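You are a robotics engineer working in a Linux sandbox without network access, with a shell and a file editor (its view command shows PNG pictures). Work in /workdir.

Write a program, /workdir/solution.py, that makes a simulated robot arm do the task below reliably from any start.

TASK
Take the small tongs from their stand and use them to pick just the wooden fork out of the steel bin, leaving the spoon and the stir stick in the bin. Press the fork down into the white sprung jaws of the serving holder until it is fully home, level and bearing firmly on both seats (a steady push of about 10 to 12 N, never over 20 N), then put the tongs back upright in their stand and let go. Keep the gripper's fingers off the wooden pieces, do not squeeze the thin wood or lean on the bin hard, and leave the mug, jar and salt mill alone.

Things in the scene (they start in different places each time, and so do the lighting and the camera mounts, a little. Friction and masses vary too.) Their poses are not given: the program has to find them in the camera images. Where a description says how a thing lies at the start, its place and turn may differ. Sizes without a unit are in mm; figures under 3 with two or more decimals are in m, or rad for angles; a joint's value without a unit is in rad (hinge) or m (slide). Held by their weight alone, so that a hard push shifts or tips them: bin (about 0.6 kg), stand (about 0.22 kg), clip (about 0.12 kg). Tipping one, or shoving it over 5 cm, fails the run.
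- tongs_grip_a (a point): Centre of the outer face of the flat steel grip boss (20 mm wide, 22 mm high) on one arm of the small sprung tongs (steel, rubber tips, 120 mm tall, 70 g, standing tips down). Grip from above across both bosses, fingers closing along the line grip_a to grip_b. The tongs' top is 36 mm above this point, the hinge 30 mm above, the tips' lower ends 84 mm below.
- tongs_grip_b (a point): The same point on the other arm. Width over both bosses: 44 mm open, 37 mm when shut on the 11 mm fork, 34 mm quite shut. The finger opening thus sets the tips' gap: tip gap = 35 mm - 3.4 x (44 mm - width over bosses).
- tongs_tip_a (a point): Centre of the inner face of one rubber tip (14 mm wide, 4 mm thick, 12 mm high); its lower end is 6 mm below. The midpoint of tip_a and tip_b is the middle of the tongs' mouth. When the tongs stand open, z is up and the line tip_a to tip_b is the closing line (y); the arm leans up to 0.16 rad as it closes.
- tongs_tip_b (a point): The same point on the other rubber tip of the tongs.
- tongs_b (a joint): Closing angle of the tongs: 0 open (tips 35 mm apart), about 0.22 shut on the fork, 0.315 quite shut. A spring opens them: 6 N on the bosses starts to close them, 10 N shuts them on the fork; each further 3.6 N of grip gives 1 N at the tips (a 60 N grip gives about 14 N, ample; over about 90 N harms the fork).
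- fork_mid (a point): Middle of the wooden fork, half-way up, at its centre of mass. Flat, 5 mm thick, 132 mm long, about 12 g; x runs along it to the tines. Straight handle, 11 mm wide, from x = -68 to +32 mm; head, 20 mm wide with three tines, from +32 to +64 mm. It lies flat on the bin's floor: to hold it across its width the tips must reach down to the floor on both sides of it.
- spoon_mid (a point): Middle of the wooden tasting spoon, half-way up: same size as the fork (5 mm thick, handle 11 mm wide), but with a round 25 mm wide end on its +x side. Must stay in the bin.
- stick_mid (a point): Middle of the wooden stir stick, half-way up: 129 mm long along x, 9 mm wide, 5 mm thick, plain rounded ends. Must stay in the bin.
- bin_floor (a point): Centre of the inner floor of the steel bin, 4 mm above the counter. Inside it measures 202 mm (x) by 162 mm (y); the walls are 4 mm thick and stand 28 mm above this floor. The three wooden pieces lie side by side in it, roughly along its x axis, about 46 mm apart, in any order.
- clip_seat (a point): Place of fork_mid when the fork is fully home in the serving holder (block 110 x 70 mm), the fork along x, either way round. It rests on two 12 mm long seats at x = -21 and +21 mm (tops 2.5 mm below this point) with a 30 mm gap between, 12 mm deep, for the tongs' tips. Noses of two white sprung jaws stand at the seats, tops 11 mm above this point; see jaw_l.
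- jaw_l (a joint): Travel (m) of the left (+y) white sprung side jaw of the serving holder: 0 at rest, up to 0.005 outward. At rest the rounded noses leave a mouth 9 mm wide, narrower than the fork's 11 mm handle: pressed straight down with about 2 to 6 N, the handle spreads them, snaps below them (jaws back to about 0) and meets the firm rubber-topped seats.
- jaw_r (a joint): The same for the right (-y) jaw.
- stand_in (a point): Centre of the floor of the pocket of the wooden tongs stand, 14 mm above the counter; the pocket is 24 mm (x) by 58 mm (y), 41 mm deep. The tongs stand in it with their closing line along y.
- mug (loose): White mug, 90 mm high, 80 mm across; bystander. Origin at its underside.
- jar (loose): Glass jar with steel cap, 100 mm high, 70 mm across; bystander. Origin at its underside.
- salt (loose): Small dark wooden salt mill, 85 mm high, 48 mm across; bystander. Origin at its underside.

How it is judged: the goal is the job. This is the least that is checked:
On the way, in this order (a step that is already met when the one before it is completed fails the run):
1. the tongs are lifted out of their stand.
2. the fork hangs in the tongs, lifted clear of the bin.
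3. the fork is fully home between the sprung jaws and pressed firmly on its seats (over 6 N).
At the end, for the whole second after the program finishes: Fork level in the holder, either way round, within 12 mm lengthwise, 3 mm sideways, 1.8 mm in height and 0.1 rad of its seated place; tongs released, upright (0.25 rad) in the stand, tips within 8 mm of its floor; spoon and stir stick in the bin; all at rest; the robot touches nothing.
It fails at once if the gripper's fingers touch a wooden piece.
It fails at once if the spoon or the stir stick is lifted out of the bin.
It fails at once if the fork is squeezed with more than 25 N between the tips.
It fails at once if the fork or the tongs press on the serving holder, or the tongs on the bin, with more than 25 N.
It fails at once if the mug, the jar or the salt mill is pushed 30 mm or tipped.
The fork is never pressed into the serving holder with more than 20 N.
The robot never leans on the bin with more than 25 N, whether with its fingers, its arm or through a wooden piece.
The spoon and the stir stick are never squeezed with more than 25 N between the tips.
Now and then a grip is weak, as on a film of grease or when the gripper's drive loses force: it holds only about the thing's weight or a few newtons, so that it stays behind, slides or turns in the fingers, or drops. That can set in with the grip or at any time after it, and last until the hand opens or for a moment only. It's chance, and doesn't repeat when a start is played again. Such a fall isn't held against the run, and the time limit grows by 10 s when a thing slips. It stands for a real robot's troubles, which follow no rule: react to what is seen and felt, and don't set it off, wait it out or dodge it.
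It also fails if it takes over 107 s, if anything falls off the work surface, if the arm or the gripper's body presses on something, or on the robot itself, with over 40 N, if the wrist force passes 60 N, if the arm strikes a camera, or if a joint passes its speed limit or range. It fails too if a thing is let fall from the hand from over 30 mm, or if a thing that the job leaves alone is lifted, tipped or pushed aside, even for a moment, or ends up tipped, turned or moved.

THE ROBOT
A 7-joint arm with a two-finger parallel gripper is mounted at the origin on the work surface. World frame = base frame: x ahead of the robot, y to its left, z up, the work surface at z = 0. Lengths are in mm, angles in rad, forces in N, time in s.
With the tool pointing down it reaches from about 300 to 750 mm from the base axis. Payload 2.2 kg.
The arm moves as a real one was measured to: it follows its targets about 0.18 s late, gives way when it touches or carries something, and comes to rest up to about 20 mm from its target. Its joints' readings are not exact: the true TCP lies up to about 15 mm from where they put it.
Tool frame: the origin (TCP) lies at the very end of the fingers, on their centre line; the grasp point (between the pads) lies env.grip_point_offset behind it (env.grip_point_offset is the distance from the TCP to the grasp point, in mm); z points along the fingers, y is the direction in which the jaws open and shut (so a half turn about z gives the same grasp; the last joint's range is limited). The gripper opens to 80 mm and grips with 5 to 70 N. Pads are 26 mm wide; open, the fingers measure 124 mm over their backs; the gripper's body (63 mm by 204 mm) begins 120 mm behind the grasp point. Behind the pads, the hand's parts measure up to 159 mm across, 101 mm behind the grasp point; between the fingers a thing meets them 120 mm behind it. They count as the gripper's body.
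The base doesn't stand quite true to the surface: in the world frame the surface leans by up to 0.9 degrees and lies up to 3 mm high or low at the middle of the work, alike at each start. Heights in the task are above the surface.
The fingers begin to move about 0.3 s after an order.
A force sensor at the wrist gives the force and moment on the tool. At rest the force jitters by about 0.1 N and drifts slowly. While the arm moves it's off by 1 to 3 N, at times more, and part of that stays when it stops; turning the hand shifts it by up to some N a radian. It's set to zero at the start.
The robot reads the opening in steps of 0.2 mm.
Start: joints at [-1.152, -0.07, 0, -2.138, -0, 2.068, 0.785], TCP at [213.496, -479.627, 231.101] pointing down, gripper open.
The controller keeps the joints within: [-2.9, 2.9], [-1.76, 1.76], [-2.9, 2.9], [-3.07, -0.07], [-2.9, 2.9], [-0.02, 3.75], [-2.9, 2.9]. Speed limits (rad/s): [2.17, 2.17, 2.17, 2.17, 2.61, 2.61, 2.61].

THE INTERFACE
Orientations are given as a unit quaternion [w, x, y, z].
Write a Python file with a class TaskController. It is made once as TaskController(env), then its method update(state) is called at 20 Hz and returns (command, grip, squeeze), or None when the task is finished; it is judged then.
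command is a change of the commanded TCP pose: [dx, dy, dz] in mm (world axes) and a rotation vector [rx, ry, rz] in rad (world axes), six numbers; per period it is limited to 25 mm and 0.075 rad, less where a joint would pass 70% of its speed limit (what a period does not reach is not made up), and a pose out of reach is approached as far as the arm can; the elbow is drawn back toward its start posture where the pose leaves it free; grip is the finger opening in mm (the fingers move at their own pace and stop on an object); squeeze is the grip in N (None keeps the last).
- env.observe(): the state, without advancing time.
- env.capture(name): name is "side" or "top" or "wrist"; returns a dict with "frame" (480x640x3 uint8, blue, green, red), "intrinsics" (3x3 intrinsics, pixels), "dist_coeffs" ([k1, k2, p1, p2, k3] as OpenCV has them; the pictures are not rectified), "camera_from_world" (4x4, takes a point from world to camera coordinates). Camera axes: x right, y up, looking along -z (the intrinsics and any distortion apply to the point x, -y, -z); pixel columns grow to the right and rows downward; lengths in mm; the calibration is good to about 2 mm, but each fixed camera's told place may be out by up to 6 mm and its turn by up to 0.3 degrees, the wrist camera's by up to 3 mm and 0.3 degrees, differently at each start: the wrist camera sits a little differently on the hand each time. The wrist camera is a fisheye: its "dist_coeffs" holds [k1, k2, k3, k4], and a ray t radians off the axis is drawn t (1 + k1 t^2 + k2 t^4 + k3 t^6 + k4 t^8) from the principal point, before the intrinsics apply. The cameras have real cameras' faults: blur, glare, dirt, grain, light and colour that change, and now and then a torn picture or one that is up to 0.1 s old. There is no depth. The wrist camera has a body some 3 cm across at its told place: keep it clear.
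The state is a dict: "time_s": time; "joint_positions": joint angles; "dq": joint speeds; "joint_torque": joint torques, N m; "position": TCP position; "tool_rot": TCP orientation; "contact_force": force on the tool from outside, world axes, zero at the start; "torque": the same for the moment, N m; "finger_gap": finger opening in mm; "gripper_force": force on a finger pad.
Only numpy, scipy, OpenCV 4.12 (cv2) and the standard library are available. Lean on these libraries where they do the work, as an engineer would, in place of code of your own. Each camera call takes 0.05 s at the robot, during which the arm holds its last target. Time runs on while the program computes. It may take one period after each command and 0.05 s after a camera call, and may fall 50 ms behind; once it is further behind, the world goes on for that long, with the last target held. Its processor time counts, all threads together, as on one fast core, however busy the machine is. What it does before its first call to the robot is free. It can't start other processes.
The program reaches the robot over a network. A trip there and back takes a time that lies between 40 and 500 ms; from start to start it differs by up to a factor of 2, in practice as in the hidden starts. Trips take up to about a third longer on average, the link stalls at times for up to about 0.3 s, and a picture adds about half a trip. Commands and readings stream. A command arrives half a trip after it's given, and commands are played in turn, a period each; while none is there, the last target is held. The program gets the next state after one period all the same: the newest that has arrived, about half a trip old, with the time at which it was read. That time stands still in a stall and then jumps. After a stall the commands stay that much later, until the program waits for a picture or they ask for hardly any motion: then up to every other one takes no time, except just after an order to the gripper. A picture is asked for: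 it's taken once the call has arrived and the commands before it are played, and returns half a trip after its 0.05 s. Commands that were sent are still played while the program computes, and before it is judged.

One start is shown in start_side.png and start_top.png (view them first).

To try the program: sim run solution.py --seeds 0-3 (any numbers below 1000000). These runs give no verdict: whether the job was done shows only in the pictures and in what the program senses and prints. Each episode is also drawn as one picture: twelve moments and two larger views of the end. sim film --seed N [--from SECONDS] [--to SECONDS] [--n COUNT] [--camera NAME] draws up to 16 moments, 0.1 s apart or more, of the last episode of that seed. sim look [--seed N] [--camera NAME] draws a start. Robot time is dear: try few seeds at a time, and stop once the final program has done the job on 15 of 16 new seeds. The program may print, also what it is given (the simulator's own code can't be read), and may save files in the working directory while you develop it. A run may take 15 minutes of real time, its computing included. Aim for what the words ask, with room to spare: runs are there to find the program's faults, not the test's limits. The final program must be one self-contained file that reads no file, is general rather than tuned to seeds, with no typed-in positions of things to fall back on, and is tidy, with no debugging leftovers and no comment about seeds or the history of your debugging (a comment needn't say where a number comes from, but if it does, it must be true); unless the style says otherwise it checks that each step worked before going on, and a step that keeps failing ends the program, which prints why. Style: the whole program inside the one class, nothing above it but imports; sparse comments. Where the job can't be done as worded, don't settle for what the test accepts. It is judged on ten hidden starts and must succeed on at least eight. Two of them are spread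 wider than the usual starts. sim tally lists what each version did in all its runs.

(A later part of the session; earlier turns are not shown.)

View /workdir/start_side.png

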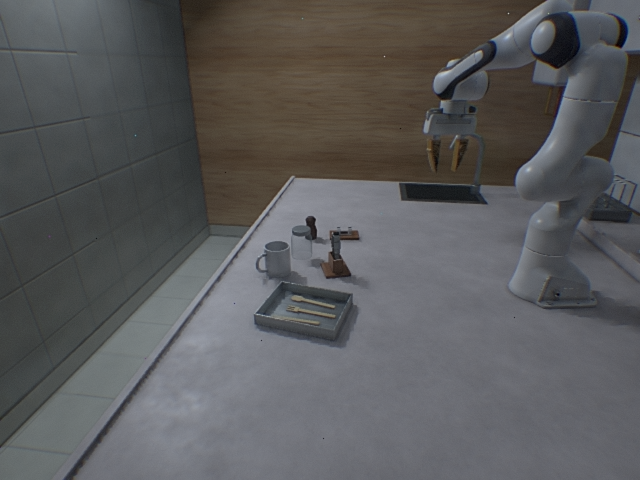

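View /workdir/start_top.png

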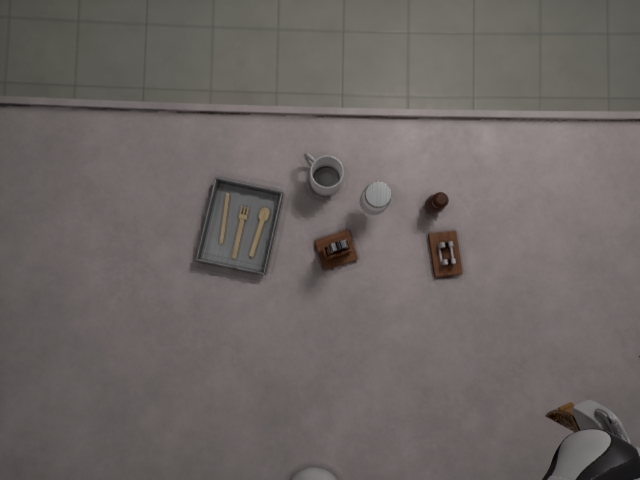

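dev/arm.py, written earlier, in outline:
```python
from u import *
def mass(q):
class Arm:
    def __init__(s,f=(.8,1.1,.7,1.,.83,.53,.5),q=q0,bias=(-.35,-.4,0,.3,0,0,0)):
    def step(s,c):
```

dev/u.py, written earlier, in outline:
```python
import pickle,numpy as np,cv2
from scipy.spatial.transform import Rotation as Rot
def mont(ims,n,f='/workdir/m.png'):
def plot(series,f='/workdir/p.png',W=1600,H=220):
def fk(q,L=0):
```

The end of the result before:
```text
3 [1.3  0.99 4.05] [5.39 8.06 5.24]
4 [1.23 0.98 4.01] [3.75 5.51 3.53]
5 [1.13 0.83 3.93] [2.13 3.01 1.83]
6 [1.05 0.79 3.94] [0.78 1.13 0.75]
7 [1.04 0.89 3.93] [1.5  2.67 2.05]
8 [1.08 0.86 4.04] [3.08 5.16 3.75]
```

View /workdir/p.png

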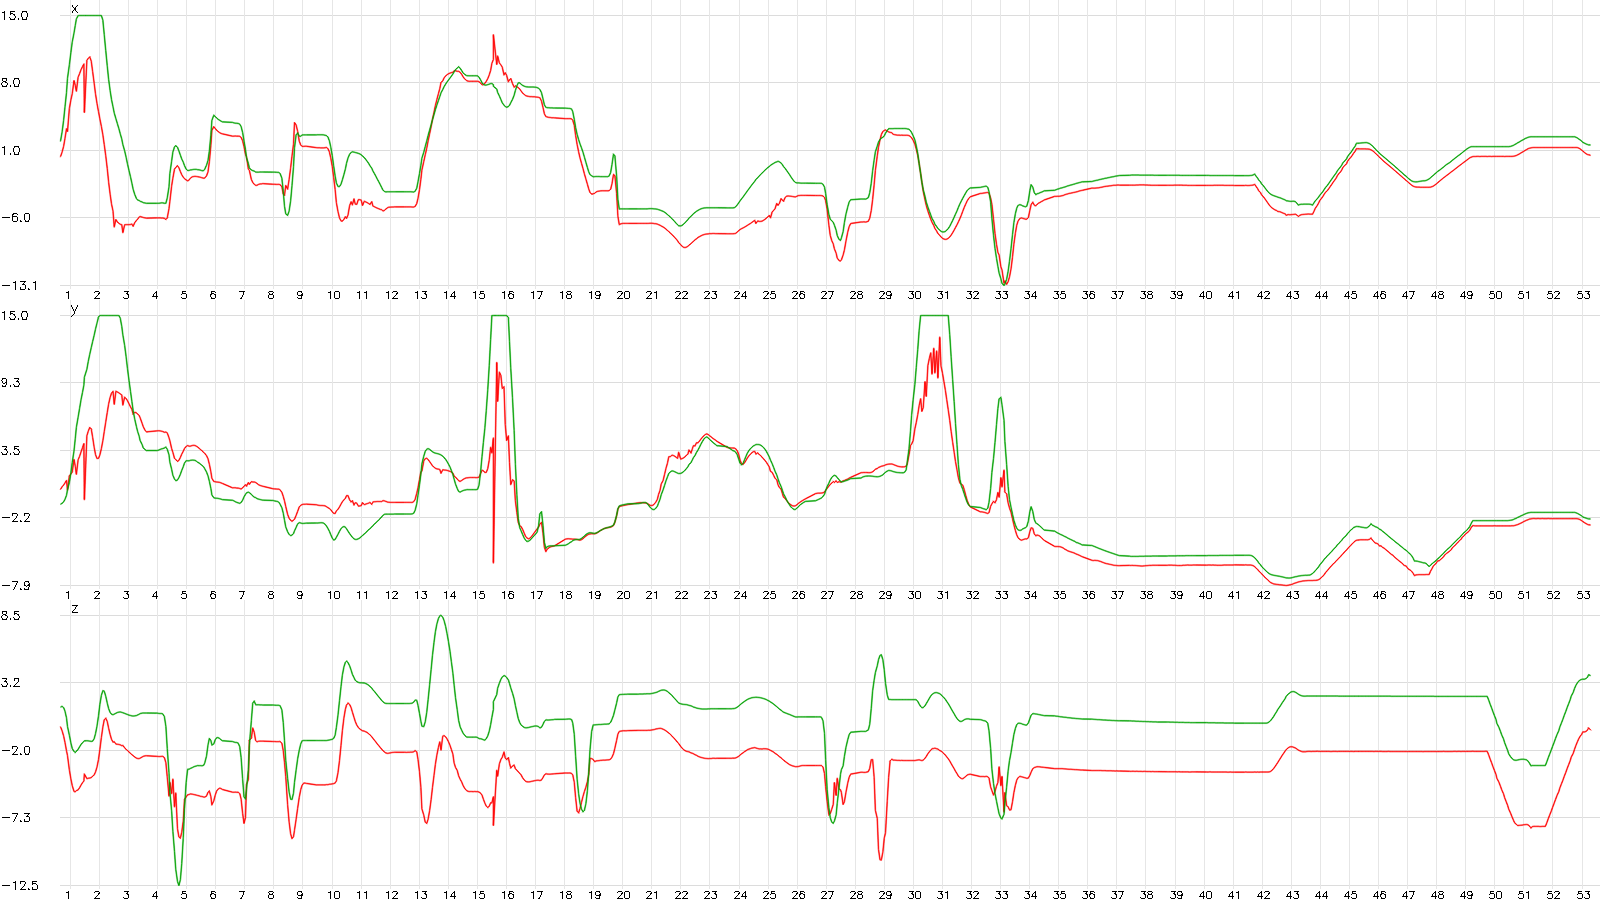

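```bash
cd /workdir/dev; cat > ctl.py <<'E'
from arm import *
import sys
from multiprocessing import Pool
F0=np.array([.8,1.1,.7,1.,.83,.53,.5])
def trial(par,seed,show=False):
    al,eps,ki,lag,Tv,kp=par
    rg=np.random.default_rng(seed);a=Arm(f=F0*rg.uniform(.8,1.25,7),bias=np.array([-.3,-1.5,0,1.2,0,0,0])*rg.uniform(0,1.5));d=rg.integers(4,10)
    down=lambda y:Rot.from_euler('z',y)*Rot.from_euler('x',np.pi)
    S=[a.state(0)]*d;ref=[(S[0]['position'],a.R)];cp=ref[0];bias=np.zeros(6);out=[];marks=[]
    def plan():
        p,R=ref[0]
        for k in range(3):
            P=np.array([rg.uniform(430,580),(-180,0,280)[k],150]);Y=down(rg.uniform(-.4,.4))
            for kind,P,v in (('big',P,250),('small',P+[rg.normal()*6,rg.normal()*6,-25],100),('tiny',P+[rg.normal()*2,rg.normal()*2,-25],100),('down',None,30)):
                if P is None:P=p-[0,0,40]
                dp=P-p;dr=(Y*R.inv()).as_rotvec();T=max(1.57*np.linalg.norm(dp)/v,1.57*np.linalg.norm(dr),(np.linalg.norm(dp)/200)**.5,.2)
                i0=len(out)
                for w in .5-.5*np.cos(np.linspace(0,np.pi,int(T*20)+2)[1:]): yield p+dp*w,Rot.from_rotvec(dr*w)*R
                p,R=P,Y;i1=len(out)
                for i in range(30): yield p,R
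                marks.append((kind,i0,i1))
    for p,R in plan():
        st=S[-d];ref.append((p,R));q=st['joint_positions']
        diff=lambda A,B:np.r_[A[0]-B[0],(A[1]*B[1].inv()).as_rotvec()]
        old=ref[max(0,len(ref)-1-lag)]
        e=diff(old,(st['position'],Rot.from_quat(st['tool_rot'],scalar_first=True)));v=diff(ref[-1],ref[-2])*20;vo=diff(ref[-1],old)
        J=fk(q,312.3)[2];Jf=fk(q,107)[2];Jf[:3]/=1e3;K=KQ+Jf.T@KX@Jf;Ji=np.linalg.pinv(J)
        w=1/(1+(np.linalg.norm(vo[:3])/12)**2+(np.linalg.norm(vo[3:])/.03)**2)
        s=np.clip((Ji@(v*Tv+w*e))/eps,-1,1)
        bias=bias+ki*.05*w*np.clip(e,-np.r_[[4]*3,[.015]*3],np.r_[[4]*3,[.015]*3])
        u=np.linalg.lstsq(K@Ji,al*F0*s,rcond=None)[0]+bias+kp*w*e
        new=(p+u[:3],Rot.from_rotvec(u[3:])*R);a.step(diff(new,cp));cp=new;S.append(a.state(0))
        out.append(diff(ref[max(0,len(ref)-4)],(S[-1]['position'],Rot.from_quat(S[-1]['tool_rot'],scalar_first=True))))
    out=np.array(out);res={}
    for kind,i0,i1 in marks:
        n=lambda x:np.linalg.norm(x,axis=-1)
        res.setdefault(kind,[]).append([n(out[i0:i1,:2]).max() if kind=='down' else 0,n(out[i1+10,:3]),n(out[i1+20,:3]),n(out[i1+29,:3]),n(out[i1+20,3:])*57.3])
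    if show: plot([('p',np.arange(len(out))/20,np.clip(out[:,:3],-6,6)),('r',np.arange(len(out))/20,np.clip(out[:,3:]*57.3,-2,2))],H=400)
    return np.hstack([np.mean(res[k],0)[(k!='down'):] for k in res])
def ev(par): return par,np.mean([trial(par,s) for s in range(4)],0)
if __name__=='__main__':
    b=(.8,.002,1.,9,.5,0.);L=[b]
    for i,vs in enumerate([(0,.6,1.),(.001,.004),(.5,2),(7,11),(.2,1.5),(.3,)]):
        for v in vs: L.append(b[:i]+(v,)+b[i+1:])
    for r in Pool(4).map(ev,L):print(*r)
E
OMP_NUM_THREADS=1 python3 ctl.py
```

```text
(0.8, 0.002, 1.0, 9, 0.5, 0.0) [3.54 1.78 2.76 0.35 2.71 2.52 2.56 0.22 1.77 1.75 1.97 0.18 2.39 0.94 0.95 0.82 0.1 ]
(0, 0.002, 1.0, 9, 0.5, 0.0) [6.08 3.89 2.64 0.65 3.7  3.52 3.21 0.69 3.33 2.95 2.44 0.51 3.55 2.63 2.26 2.15 0.18]
(0.6, 0.002, 1.0, 9, 0.5, 0.0) [3.38 1.79 2.09 0.28 2.58 2.2  1.9  0.32 2.28 1.37 1.19 0.29 2.17 1.22 1.24 1.21 0.12]
(1.0, 0.002, 1.0, 9, 0.5, 0.0) [4.16 2.89 3.7  0.3  3.49 3.31 3.57 0.24 2.28 2.38 2.79 0.19 3.04 0.83 0.86 1.01 0.12]
(0.8, 0.001, 1.0, 9, 0.5, 0.0) [3.6  2.05 3.12 0.3  2.99 2.99 2.89 0.28 1.87 1.88 2.38 0.21 2.68 1.11 0.97 1.2  0.12]
(0.8, 0.004, 1.0, 9, 0.5, 0.0) [3.1  1.5  1.35 0.33 2.14 1.49 1.13 0.2  1.43 1.05 0.78 0.2  1.31 0.76 0.76 0.75 0.11]
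(0.8, 0.002, 0.5, 9, 0.5, 0.0) [3.42 2.31 2.87 0.33 2.47 2.35 2.53 0.29 1.75 1.43 1.73 0.24 2.17 0.92 0.9  0.82 0.11]
(0.8, 0.002, 2, 9, 0.5, 0.0) [3.69 2.14 2.48 0.39 3.11 3.02 2.53 0.26 2.52 2.47 2.1  0.24 3.08 1.09 1.05 0.98 0.14]
(0.8, 0.002, 1.0, 7, 0.5, 0.0) [2.53 1.68 1.76 0.28 3.15 2.22 1.98 0.26 1.24 1.34 1.7  0.21 2.55 2.14 1.49 1.2  0.11]
(0.8, 0.002, 1.0, 11, 0.5, 0.0) [4.1  2.36 2.77 0.32 2.79 2.59 2.63 0.23 3.05 2.02 2.29 0.27 2.52 1.63 0.93 0.83 0.08]
(0.8, 0.002, 1.0, 9, 0.2, 0.0) [3.34 1.94 2.76 0.32 2.34 2.26 2.27 0.21 1.59 1.49 1.66 0.17 2.33 0.94 1.   0.87 0.11]
(0.8, 0.002, 1.0, 9, 1.5, 0.0) [3.45 1.86 2.81 0.31 2.85 2.69 2.66 0.24 1.88 1.77 2.05 0.21 2.4  0.97 0.93 0.9  0.1 ]
(0.8, 0.002, 1.0, 9, 0.5, 0.3) [3.89 2.86 4.1  0.41 2.98 3.35 3.43 0.28 1.33 1.81 2.59 0.2  3.25 0.89 0.8  0.98 0.12]
```

```bash
cd /workdir/dev; cat > c2.py <<'E'
from ctl import *
if __name__=='__main__':
    L=[(a,e,k,9,T,0) for a in (.7,.9) for e in (.005,.008,.012) for k in (.7,1.5) for T in (.5,2)]
    for r in Pool(4).map(ev,L):print(*r)
    trial((.8,.006,1,9,1,0),1,True)
E
OMP_NUM_THREADS=1 python3 c2.py
```

View /workdir/p.png

```text
(0.7, 0.005, 0.7, 9, 0.5, 0) [2.89 1.82 1.7  0.35 1.97 1.57 1.41 0.3  1.95 1.12 0.97 0.29 1.39 0.97 0.9  0.89 0.11]
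(0.7, 0.005, 0.7, 9, 2, 0) [2.83 1.68 1.68 0.3  2.1  1.65 1.5  0.32 1.94 1.16 0.98 0.29 1.56 1.13 1.12 1.1  0.11]
(0.7, 0.005, 1.5, 9, 0.5, 0) [3.03 1.54 1.24 0.37 2.37 1.97 1.06 0.21 1.63 0.72 0.72 0.21 1.78 0.71 0.68 0.67 0.11]
(0.7, 0.005, 1.5, 9, 2, 0) [2.83 1.2  1.22 0.25 2.56 2.04 0.97 0.19 1.57 0.85 0.88 0.18 2.02 0.94 0.88 0.78 0.14]
(0.7, 0.008, 0.7, 9, 0.5, 0) [2.9  1.92 1.78 0.39 2.   1.73 1.59 0.37 2.07 1.45 1.22 0.35 1.82 1.27 1.16 0.99 0.13]
(0.7, 0.008, 0.7, 9, 2, 0) [2.95 2.03 1.92 0.38 2.09 1.76 1.59 0.35 2.2  1.51 1.32 0.34 1.9  1.34 1.32 1.32 0.14]
(0.7, 0.008, 1.5, 9, 0.5, 0) [2.68 1.74 1.34 0.41 2.65 2.09 0.98 0.24 1.82 0.92 0.77 0.24 1.99 0.82 0.66 0.55 0.1 ]
(0.7, 0.008, 1.5, 9, 2, 0) [2.83 1.56 1.34 0.32 2.63 1.99 1.19 0.26 1.87 1.02 0.74 0.25 2.04 1.03 0.99 0.98 0.12]
(0.7, 0.012, 0.7, 9, 0.5, 0) [3.23 2.21 1.99 0.45 2.2  2.03 1.93 0.47 2.47 1.9  1.58 0.38 2.26 1.59 1.33 1.1  0.16]
(0.7, 0.012, 0.7, 9, 2, 0) [3.13 2.33 2.24 0.47 2.31 2.1  1.84 0.44 2.5  1.99 1.68 0.36 2.32 1.68 1.65 1.56 0.16]
(0.7, 0.012, 1.5, 9, 0.5, 0) [2.7  1.9  1.38 0.45 2.87 2.25 1.2  0.3  2.23 1.12 0.79 0.29 2.46 1.08 0.87 0.68 0.13]
(0.7, 0.012, 1.5, 9, 2, 0) [3.02 1.86 1.34 0.43 2.85 1.94 1.07 0.27 2.25 1.13 0.88 0.26 2.22 1.15 1.03 0.9  0.1 ]
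(0.9, 0.005, 0.7, 9, 0.5, 0) [2.86 1.6  1.44 0.33 1.77 1.23 1.12 0.25 1.25 0.96 0.86 0.22 1.06 0.66 0.65 0.71 0.1 ]
(0.9, 0.005, 0.7, 9, 2, 0) [2.71 1.66 1.46 0.28 2.05 1.36 1.14 0.23 1.41 1.02 0.88 0.2  1.14 0.71 0.72 0.72 0.12]
(0.9, 0.005, 1.5, 9, 0.5, 0) [3.16 1.38 1.16 0.32 2.45 1.09 0.83 0.24 1.53 1.22 0.98 0.13 1.38 0.56 0.55 0.52 0.1 ]
(0.9, 0.005, 1.5, 9, 2, 0) [2.85 1.28 1.07 0.32 2.84 1.36 1.   0.24 1.71 1.38 0.99 0.14 1.43 0.76 0.69 0.56 0.12]
(0.9, 0.008, 0.7, 9, 0.5, 0) [2.5  1.54 1.48 0.36 1.85 1.43 1.46 0.28 1.25 0.86 0.85 0.22 1.3  1.11 0.97 0.89 0.15]
(0.9, 0.008, 0.7, 9, 2, 0) [2.49 1.76 1.7  0.35 1.79 1.27 1.24 0.28 1.55 1.12 1.04 0.22 1.27 0.79 0.78 0.76 0.13]
(0.9, 0.008, 1.5, 9, 0.5, 0) [2.69 1.44 1.11 0.36 2.29 1.22 1.03 0.18 1.2  1.02 0.89 0.14 1.63 0.8  0.52 0.49 0.12]
(0.9, 0.008, 1.5, 9, 2, 0) [2.53 1.58 0.89 0.36 2.5  1.56 1.1  0.21 1.48 1.07 0.83 0.2  1.17 0.64 0.62 0.6  0.13]
(0.9, 0.012, 0.7, 9, 0.5, 0) [2.58 1.82 1.62 0.43 2.19 1.85 1.82 0.4  1.78 1.27 1.22 0.31 2.1  1.3  1.09 0.92 0.17]
(0.9, 0.012, 0.7, 9, 2, 0) [2.73 2.28 2.   0.47 2.35 1.83 1.68 0.39 1.98 1.48 1.36 0.29 1.89 1.18 1.16 1.16 0.16]
(0.9, 0.012, 1.5, 9, 0.5, 0) [2.57 1.83 1.3  0.38 2.39 1.8  1.27 0.28 1.63 1.01 0.71 0.22 2.38 0.95 0.85 0.68 0.16]
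(0.9, 0.012, 1.5, 9, 2, 0) [3.14 2.16 1.25 0.42 2.76 1.65 1.35 0.31 1.85 1.41 1.01 0.25 2.09 0.92 0.88 0.86 0.11]
```

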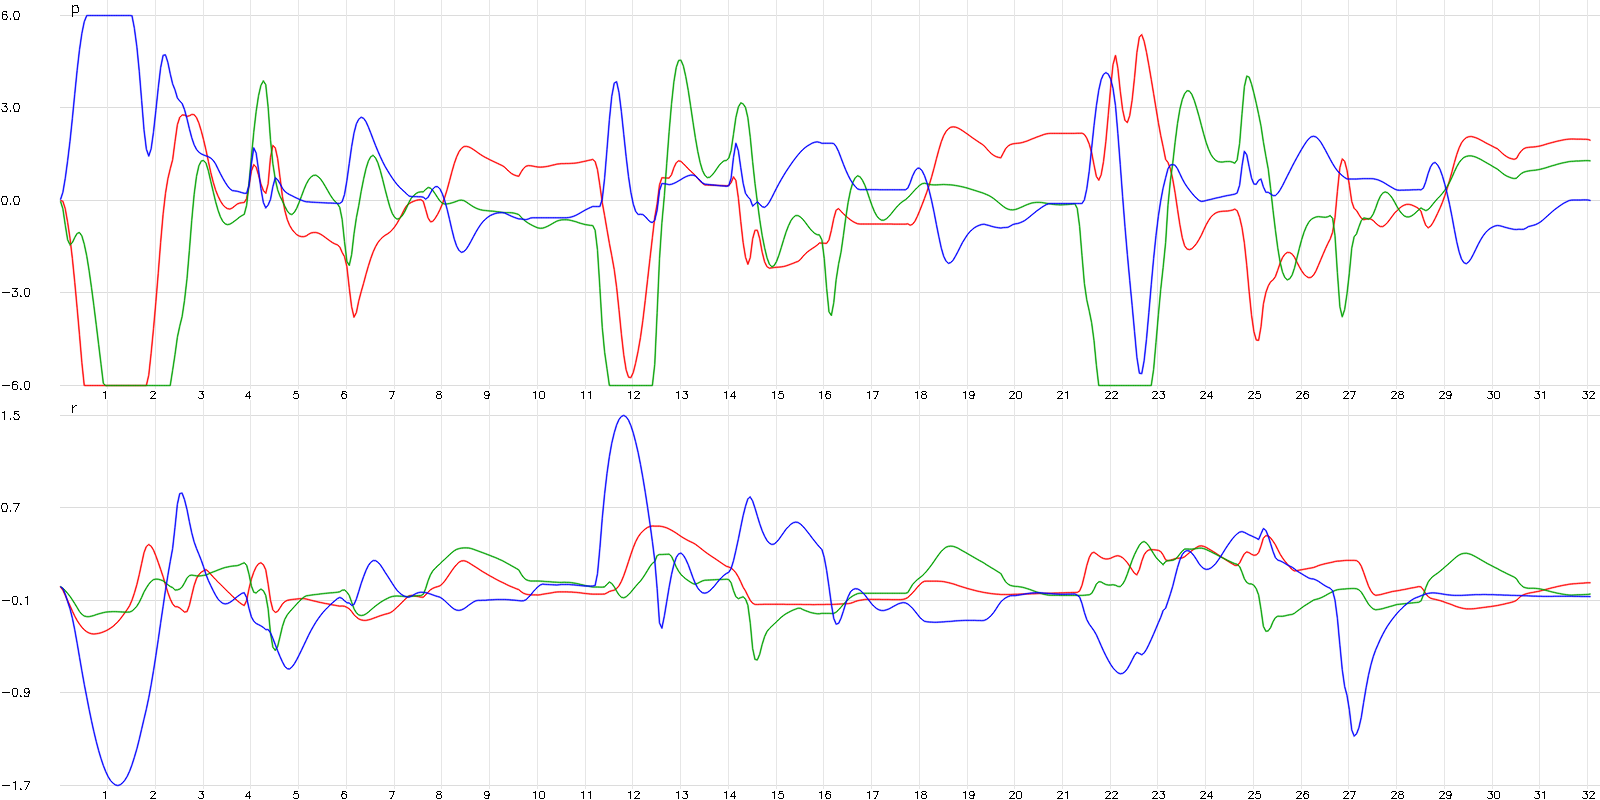

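```bash
cd /workdir; mkdir -p looks; for s in $(seq 0 47); do for c in top wrist; do f=$(sim look --seed $s --camera $c | awk '{print $2}'); cp $f looks/${c}_$s.png; done; done; cd dev; python3 - <<'E'
from u import *
mont([cv2.resize(cv2.imread(f'../looks/wrist_{i}.png'),(320,240),interpolation=cv2.INTER_AREA) for i in range(48)],6)
mont([cv2.imread(f'../looks/top_{i}.png')[120:380,110:510] for i in range(12,47)],5,'../p.png')
E
```

View /workdir/m.png

View /workdir/p.png

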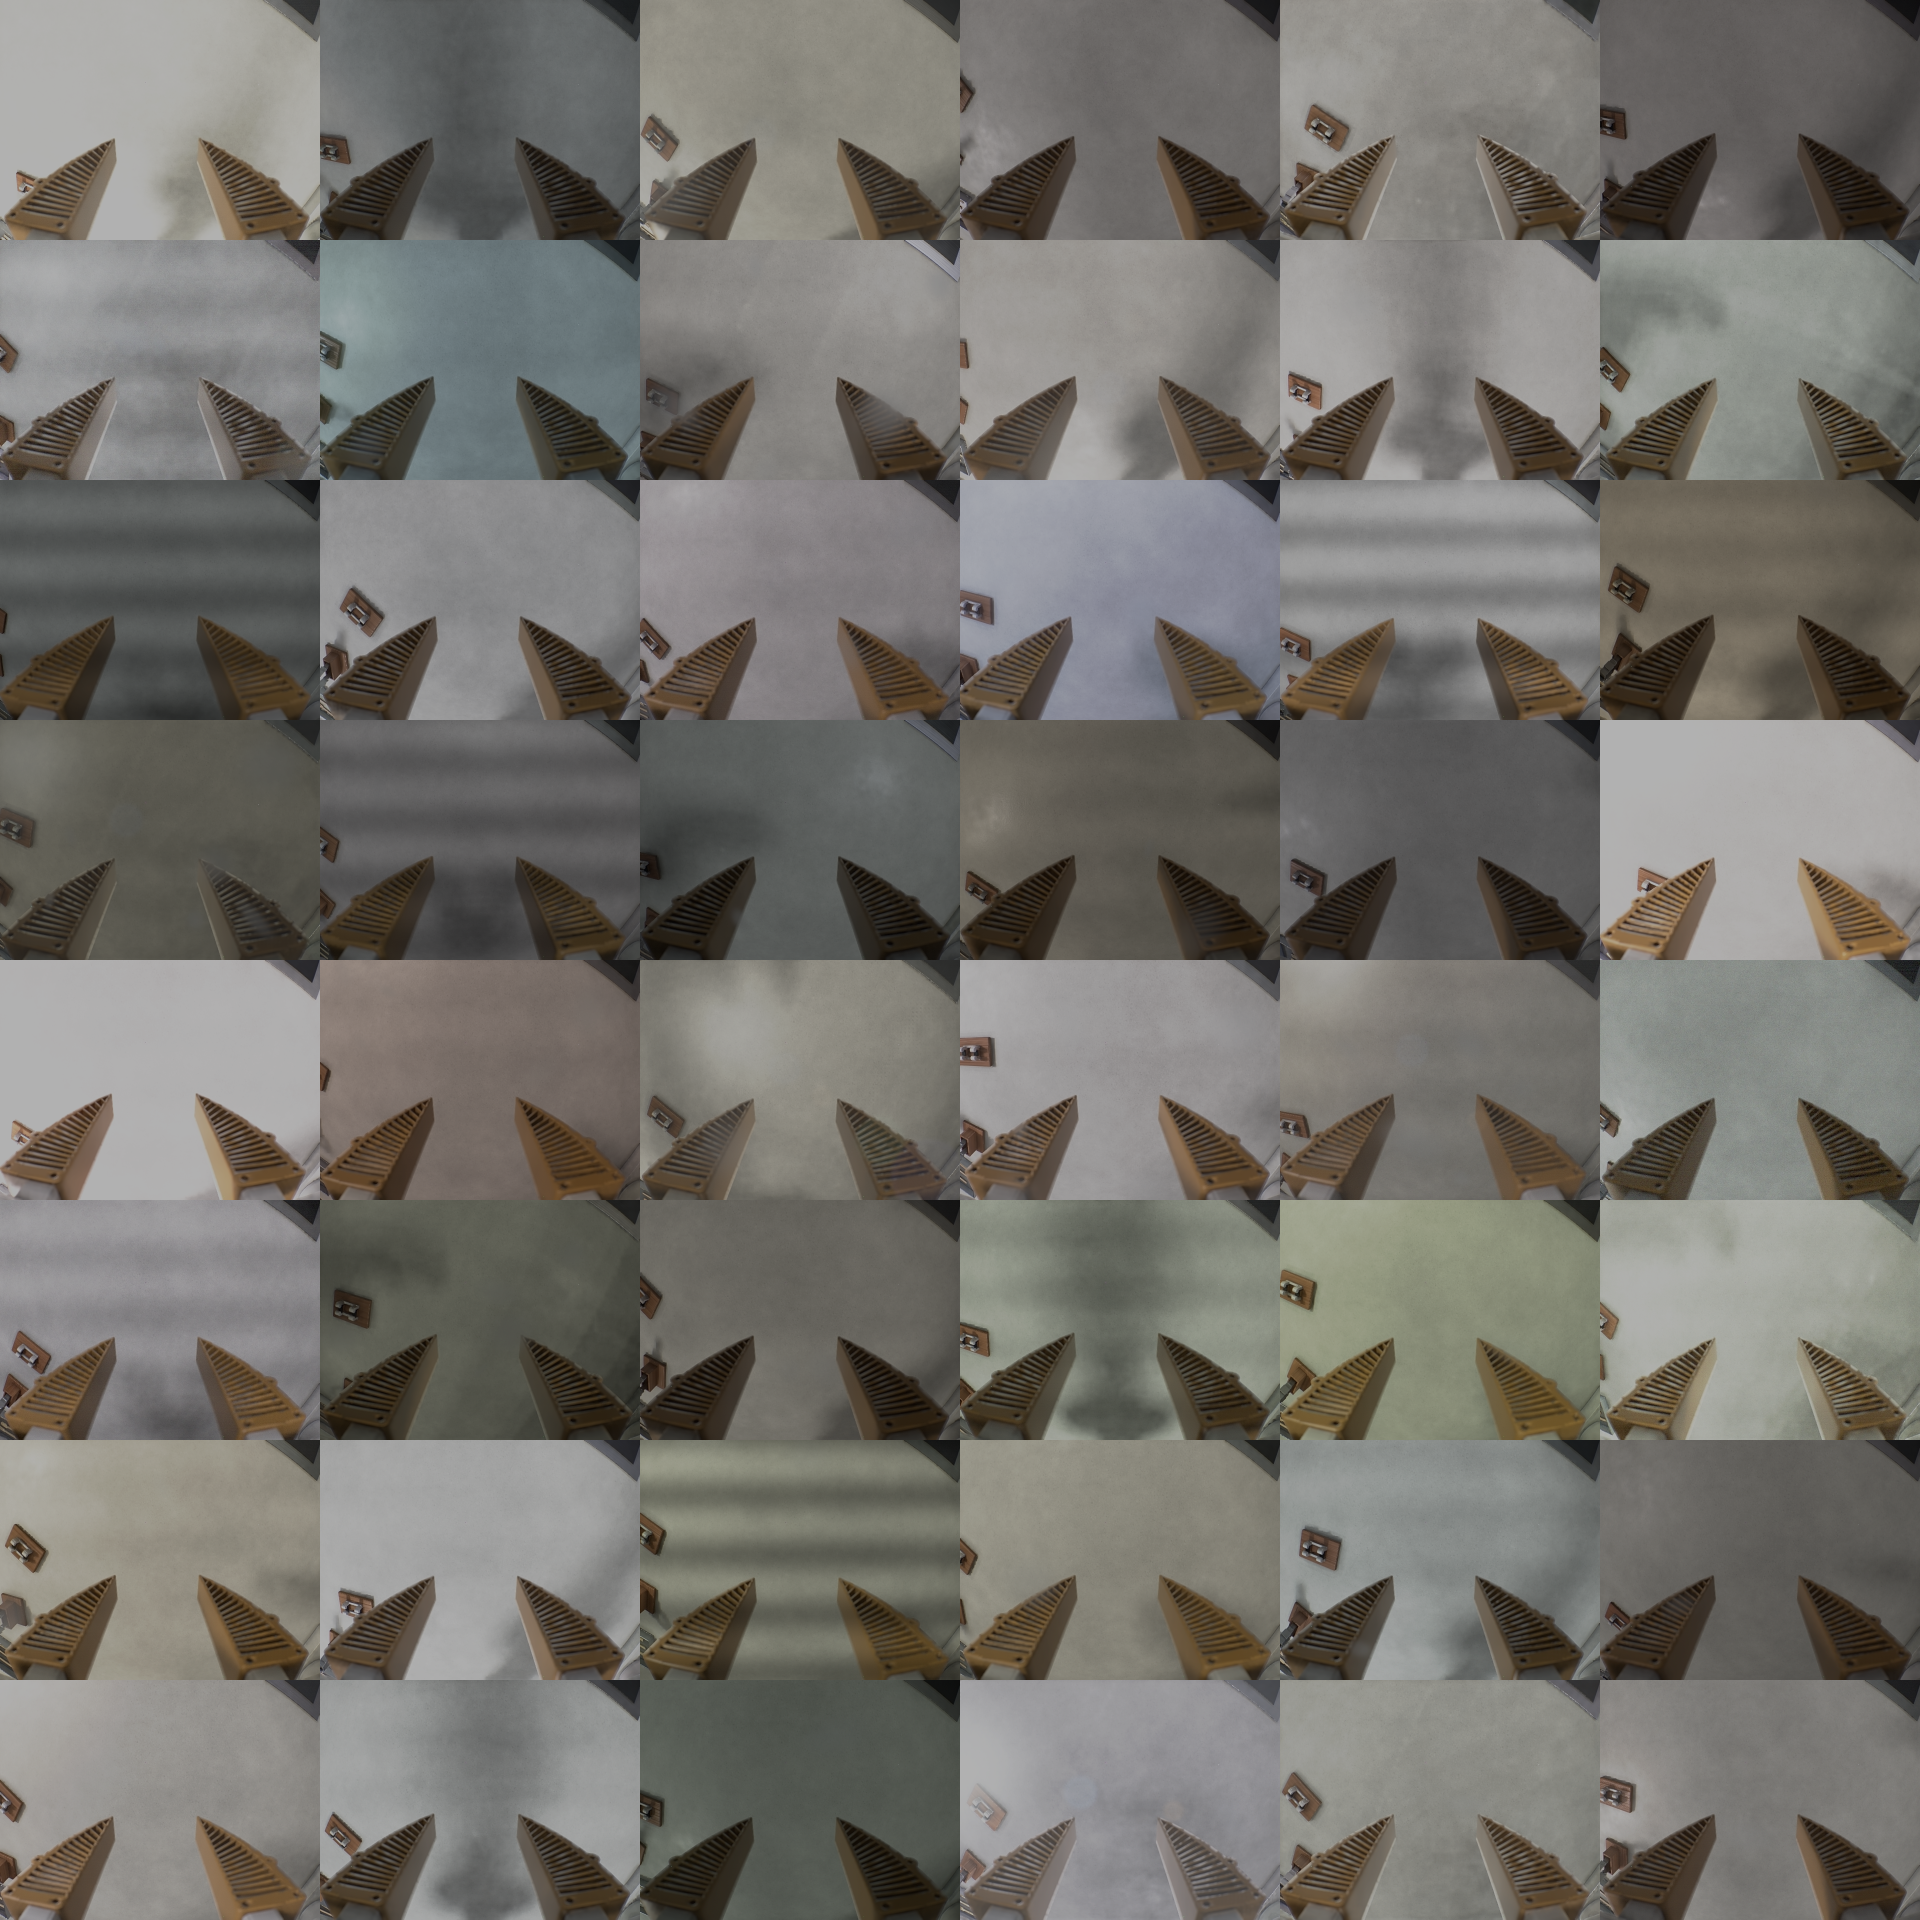

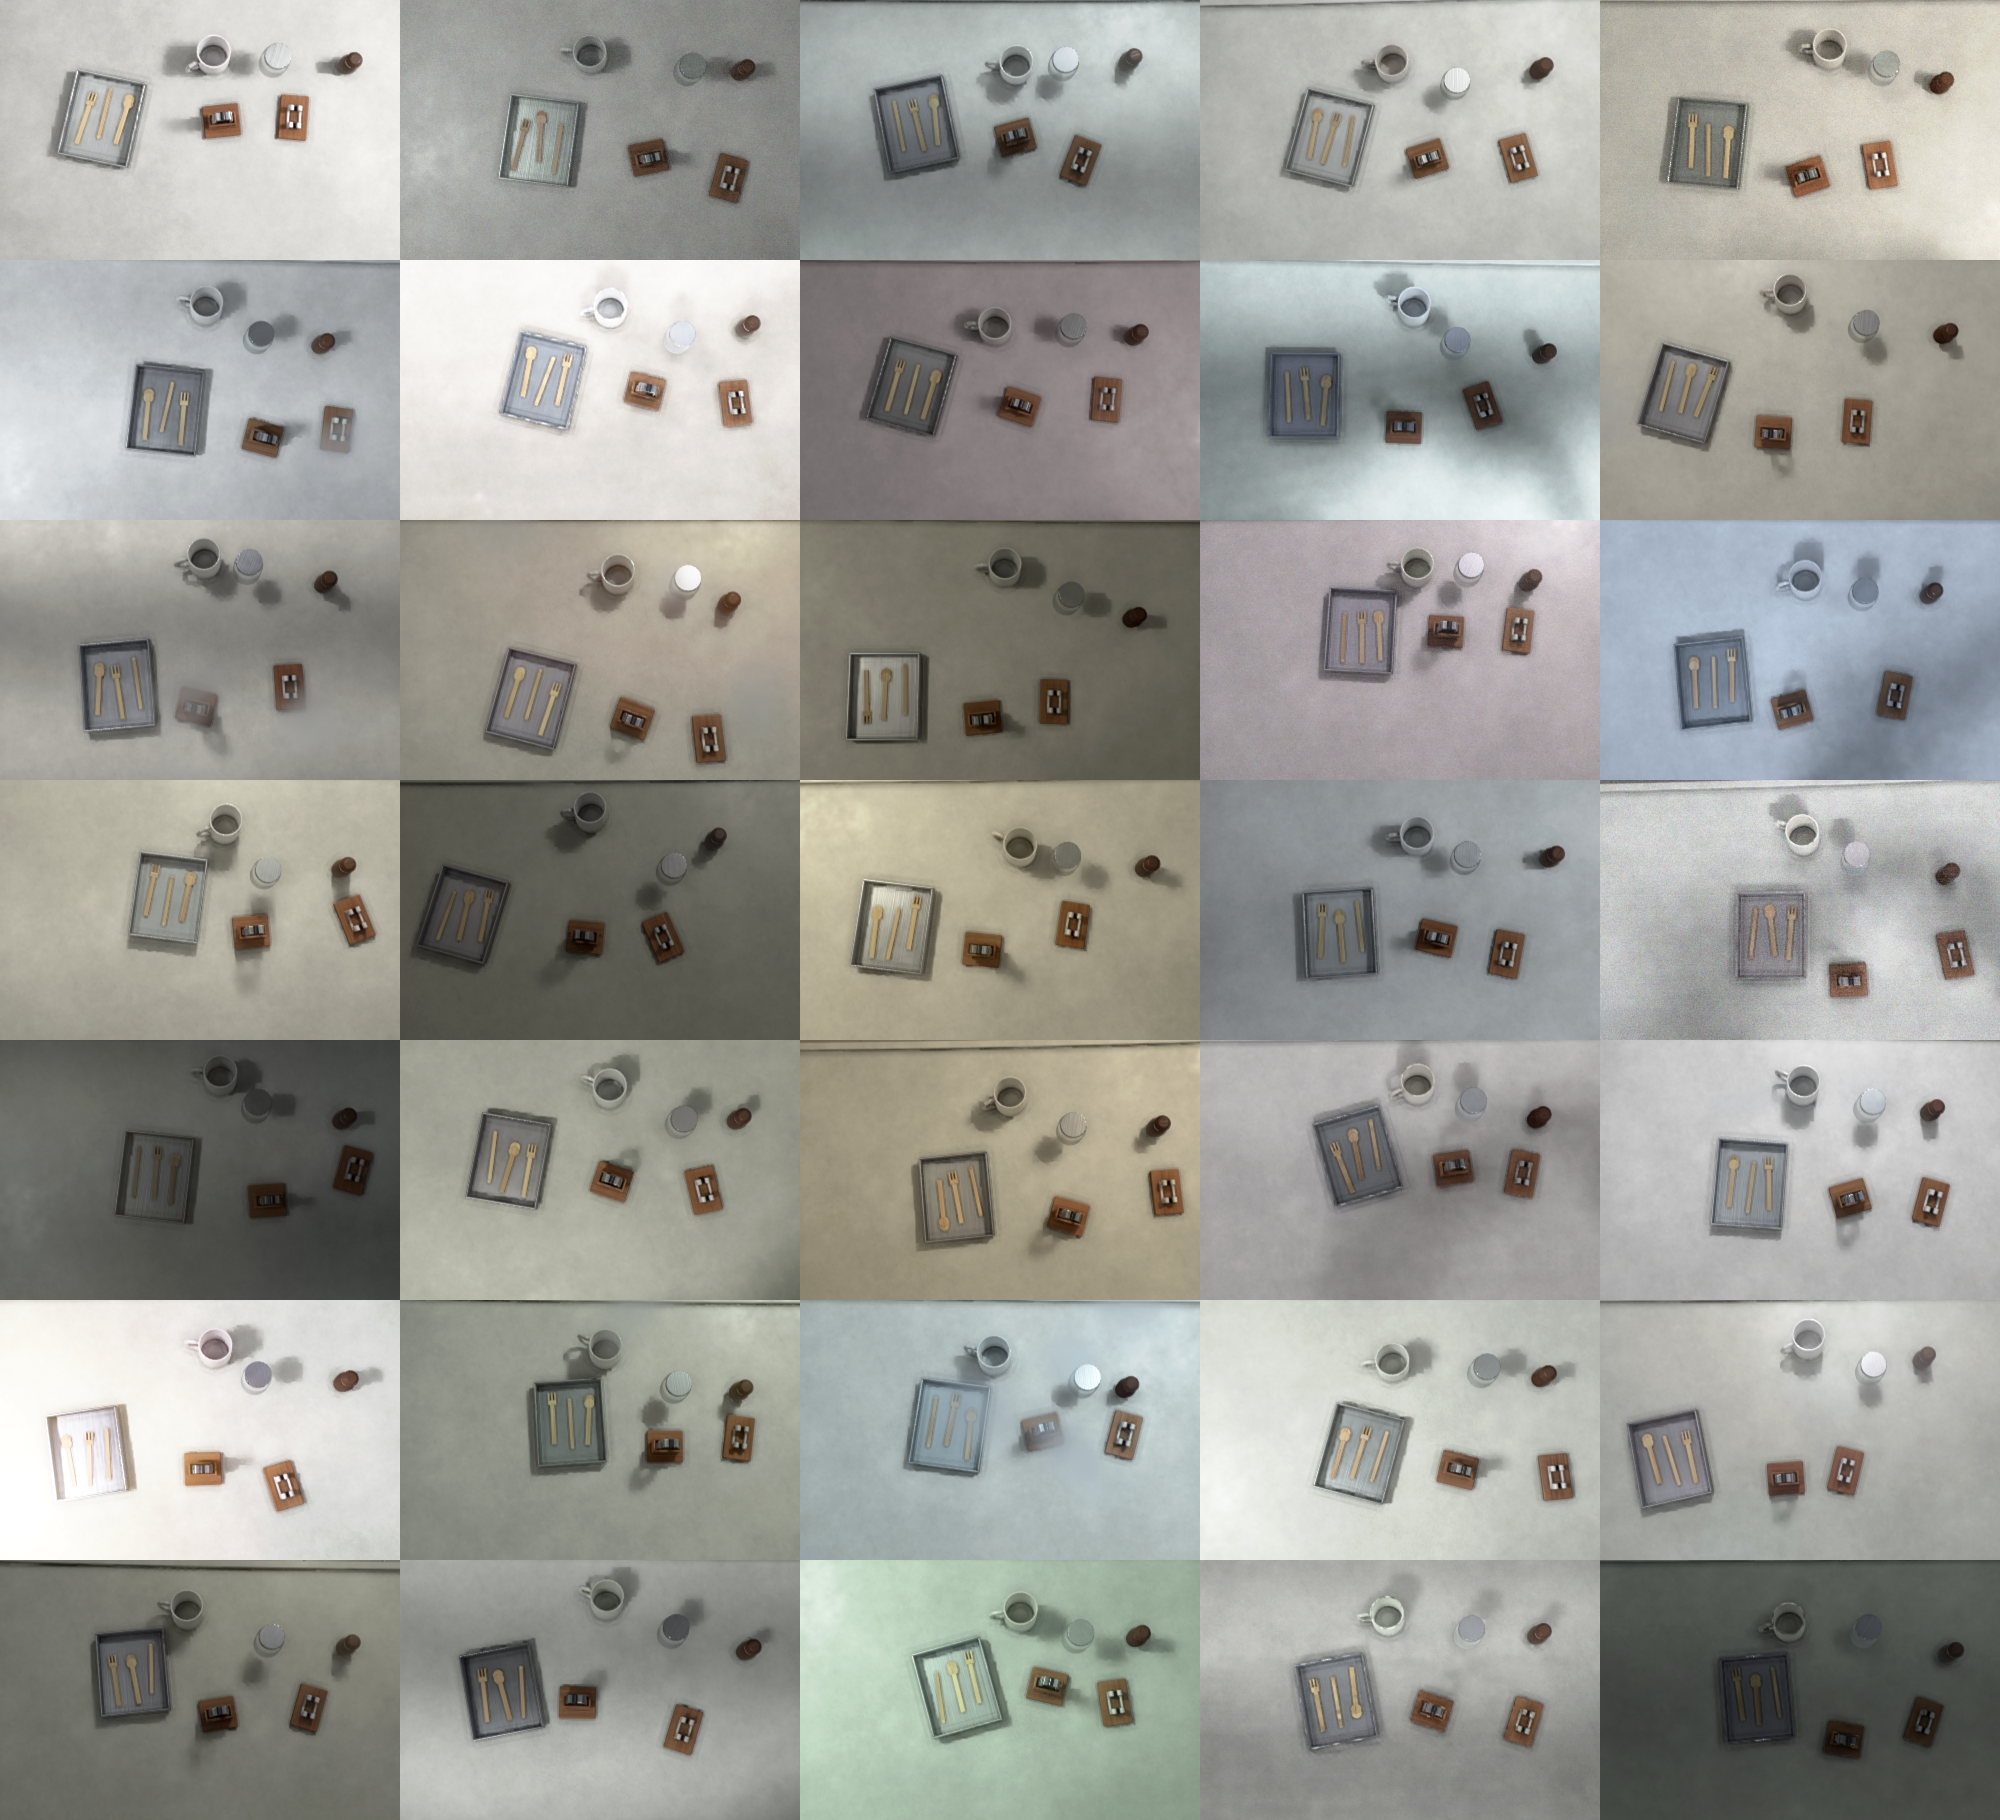

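```bash
cd /workdir/dev; cat > vis.py <<'E'
from u import *
from types import SimpleNamespace
from scipy.optimize import least_squares
class V:
    def view(self, shot, fisheye):
        image = cv2.GaussianBlur(shot["frame"], (0, 0), 0.8).astype(np.float32)
        b, g, r = cv2.split(image / np.median(image[::8, ::8].reshape(-1, 3), axis=0).astype(np.float32))
        return SimpleNamespace(K=np.array(shot["intrinsics"], float), D=np.array(shot["dist_coeffs"], float),
            T=np.diag([1., -1, -1, 1]) @ shot["camera_from_world"], fisheye=fisheye, frame=shot['frame'],
            brown=r - b, yellow=1.4 * g - b - 0.4 * r, light=(b + g + r) / 3)
    def project(self, view, points):
        p = (points @ view.T[:3, :3].T + view.T[:3, 3])[None]
        zero = np.zeros(3)
        if view.fisheye:
            return cv2.fisheye.distortPoints(p[..., :2] / p[..., 2:], view.K, view.D)[0]
        return cv2.projectPoints(p, zero, zero, view.K, view.D)[0][:, 0]
    def sample(self,segs,step):
        out=[]
        for a,b in segs:
            a,b=np.array(a,float),np.array(b,float);n=max(1,int(np.linalg.norm(b-a)/step));w=(np.arange(n)+.5)[:,None]/n
            out.append(np.stack([a+w*(b-a),a+w*(b-a)+(b-a)/np.linalg.norm(b-a)],1))
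        return np.vstack(out)
    def measure(self,view,img,pts,span):
        uv=self.project(view,pts.reshape(-1,3)).reshape(-1,2,2);t=uv[:,1]-uv[:,0];t/=np.linalg.norm(t,axis=1)[:,None];n=t[:,::-1]*[-1,1]
        s=np.arange(-span-1,span+1.1,.5)
        grid=(uv[:,None,0]+s[None,:,None]*n[:,None]).astype(np.float32)
        prof=sum(cv2.remap(img,grid+np.float32(k*t[:,None]),None,cv2.INTER_LINEAR) for k in (-2,0,2))/3
        g=prof[:,:-4]-prof[:,4:];k=np.clip(g.argmax(1),1,g.shape[1]-2);i=np.arange(len(g));a,b,c=g[i,k-1],g[i,k],g[i,k+1]
        off=s[k+2]+.5*np.clip((a-c)/(2*np.minimum(a-2*b+c,-1e-9)),-1,1)
        return uv[:,0]+off[:,None]*n,n,b
def back(view,uv,axis,val):
    T=np.linalg.inv(view.T);r=T[:3,:3]@np.r_[cv2.fisheye.undistortPoints(np.array([[uv]],float),view.K,view.D)[0,0],1]
    return T[:3,3]+r*(val-T[axis,3])/r[axis]
def toolT(st):
    T=np.eye(4);T[:3,:3]=Rot.from_quat(st['tool_rot'],scalar_first=True).as_matrix();T[:3,3]=st['position'];return T
E
cat > g1.py <<'E'
from vis import *
import glob
v=V();d=pickle.load(open(sorted(glob.glob('../data/p0*'))[0],'rb'));c=d['wrist']
M=c['camera_from_world']@toolT(d['st']);print(repr(np.linalg.inv(M)))
views=[v.view(dict(c,frame=cv2.imread(f'../looks/wrist_{i}.png'),camera_from_world=M),True) for i in range(48)]
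w=views[1]
for uv,y in (((223,276),-40.3),((228,322),-40.3),((393,275),40.3),((389,321),40.3),((200,392),-40.3),((417,388),40.3)):print(back(w,uv,1,y),back(w,uv,2,0))
mont([zoom(views[i].frame,u,330,80,4) for i in (1,0,4) for u in (190,430)],2)
E
python3 g1.py
```

View /workdir/m.png

```text
array([[  -0.  ,    0.96,    0.27,   80.69],
       [   1.  ,    0.  ,   -0.  ,    2.87],
       [  -0.  ,    0.27,   -0.96, -184.6 ],
       [   0.  ,    0.  ,    0.  ,    1.  ]])
[ 14.54 -40.3  -12.42] [  9.76 -43.42   0.  ]
[ -9.46 -40.3  -10.74] [-15.03 -42.97   0.  ]
[ 5.45 40.3  12.93] [10.38 37.85 -0.  ]
[-22.14  40.3   15.48] [-14.18  37.4    0.  ]
[-10.77 -40.3  -65.02] [-60.5  -63.77   0.  ]
[-15.62  40.3  -55.22] [-56.72  56.28   0.  ]
```

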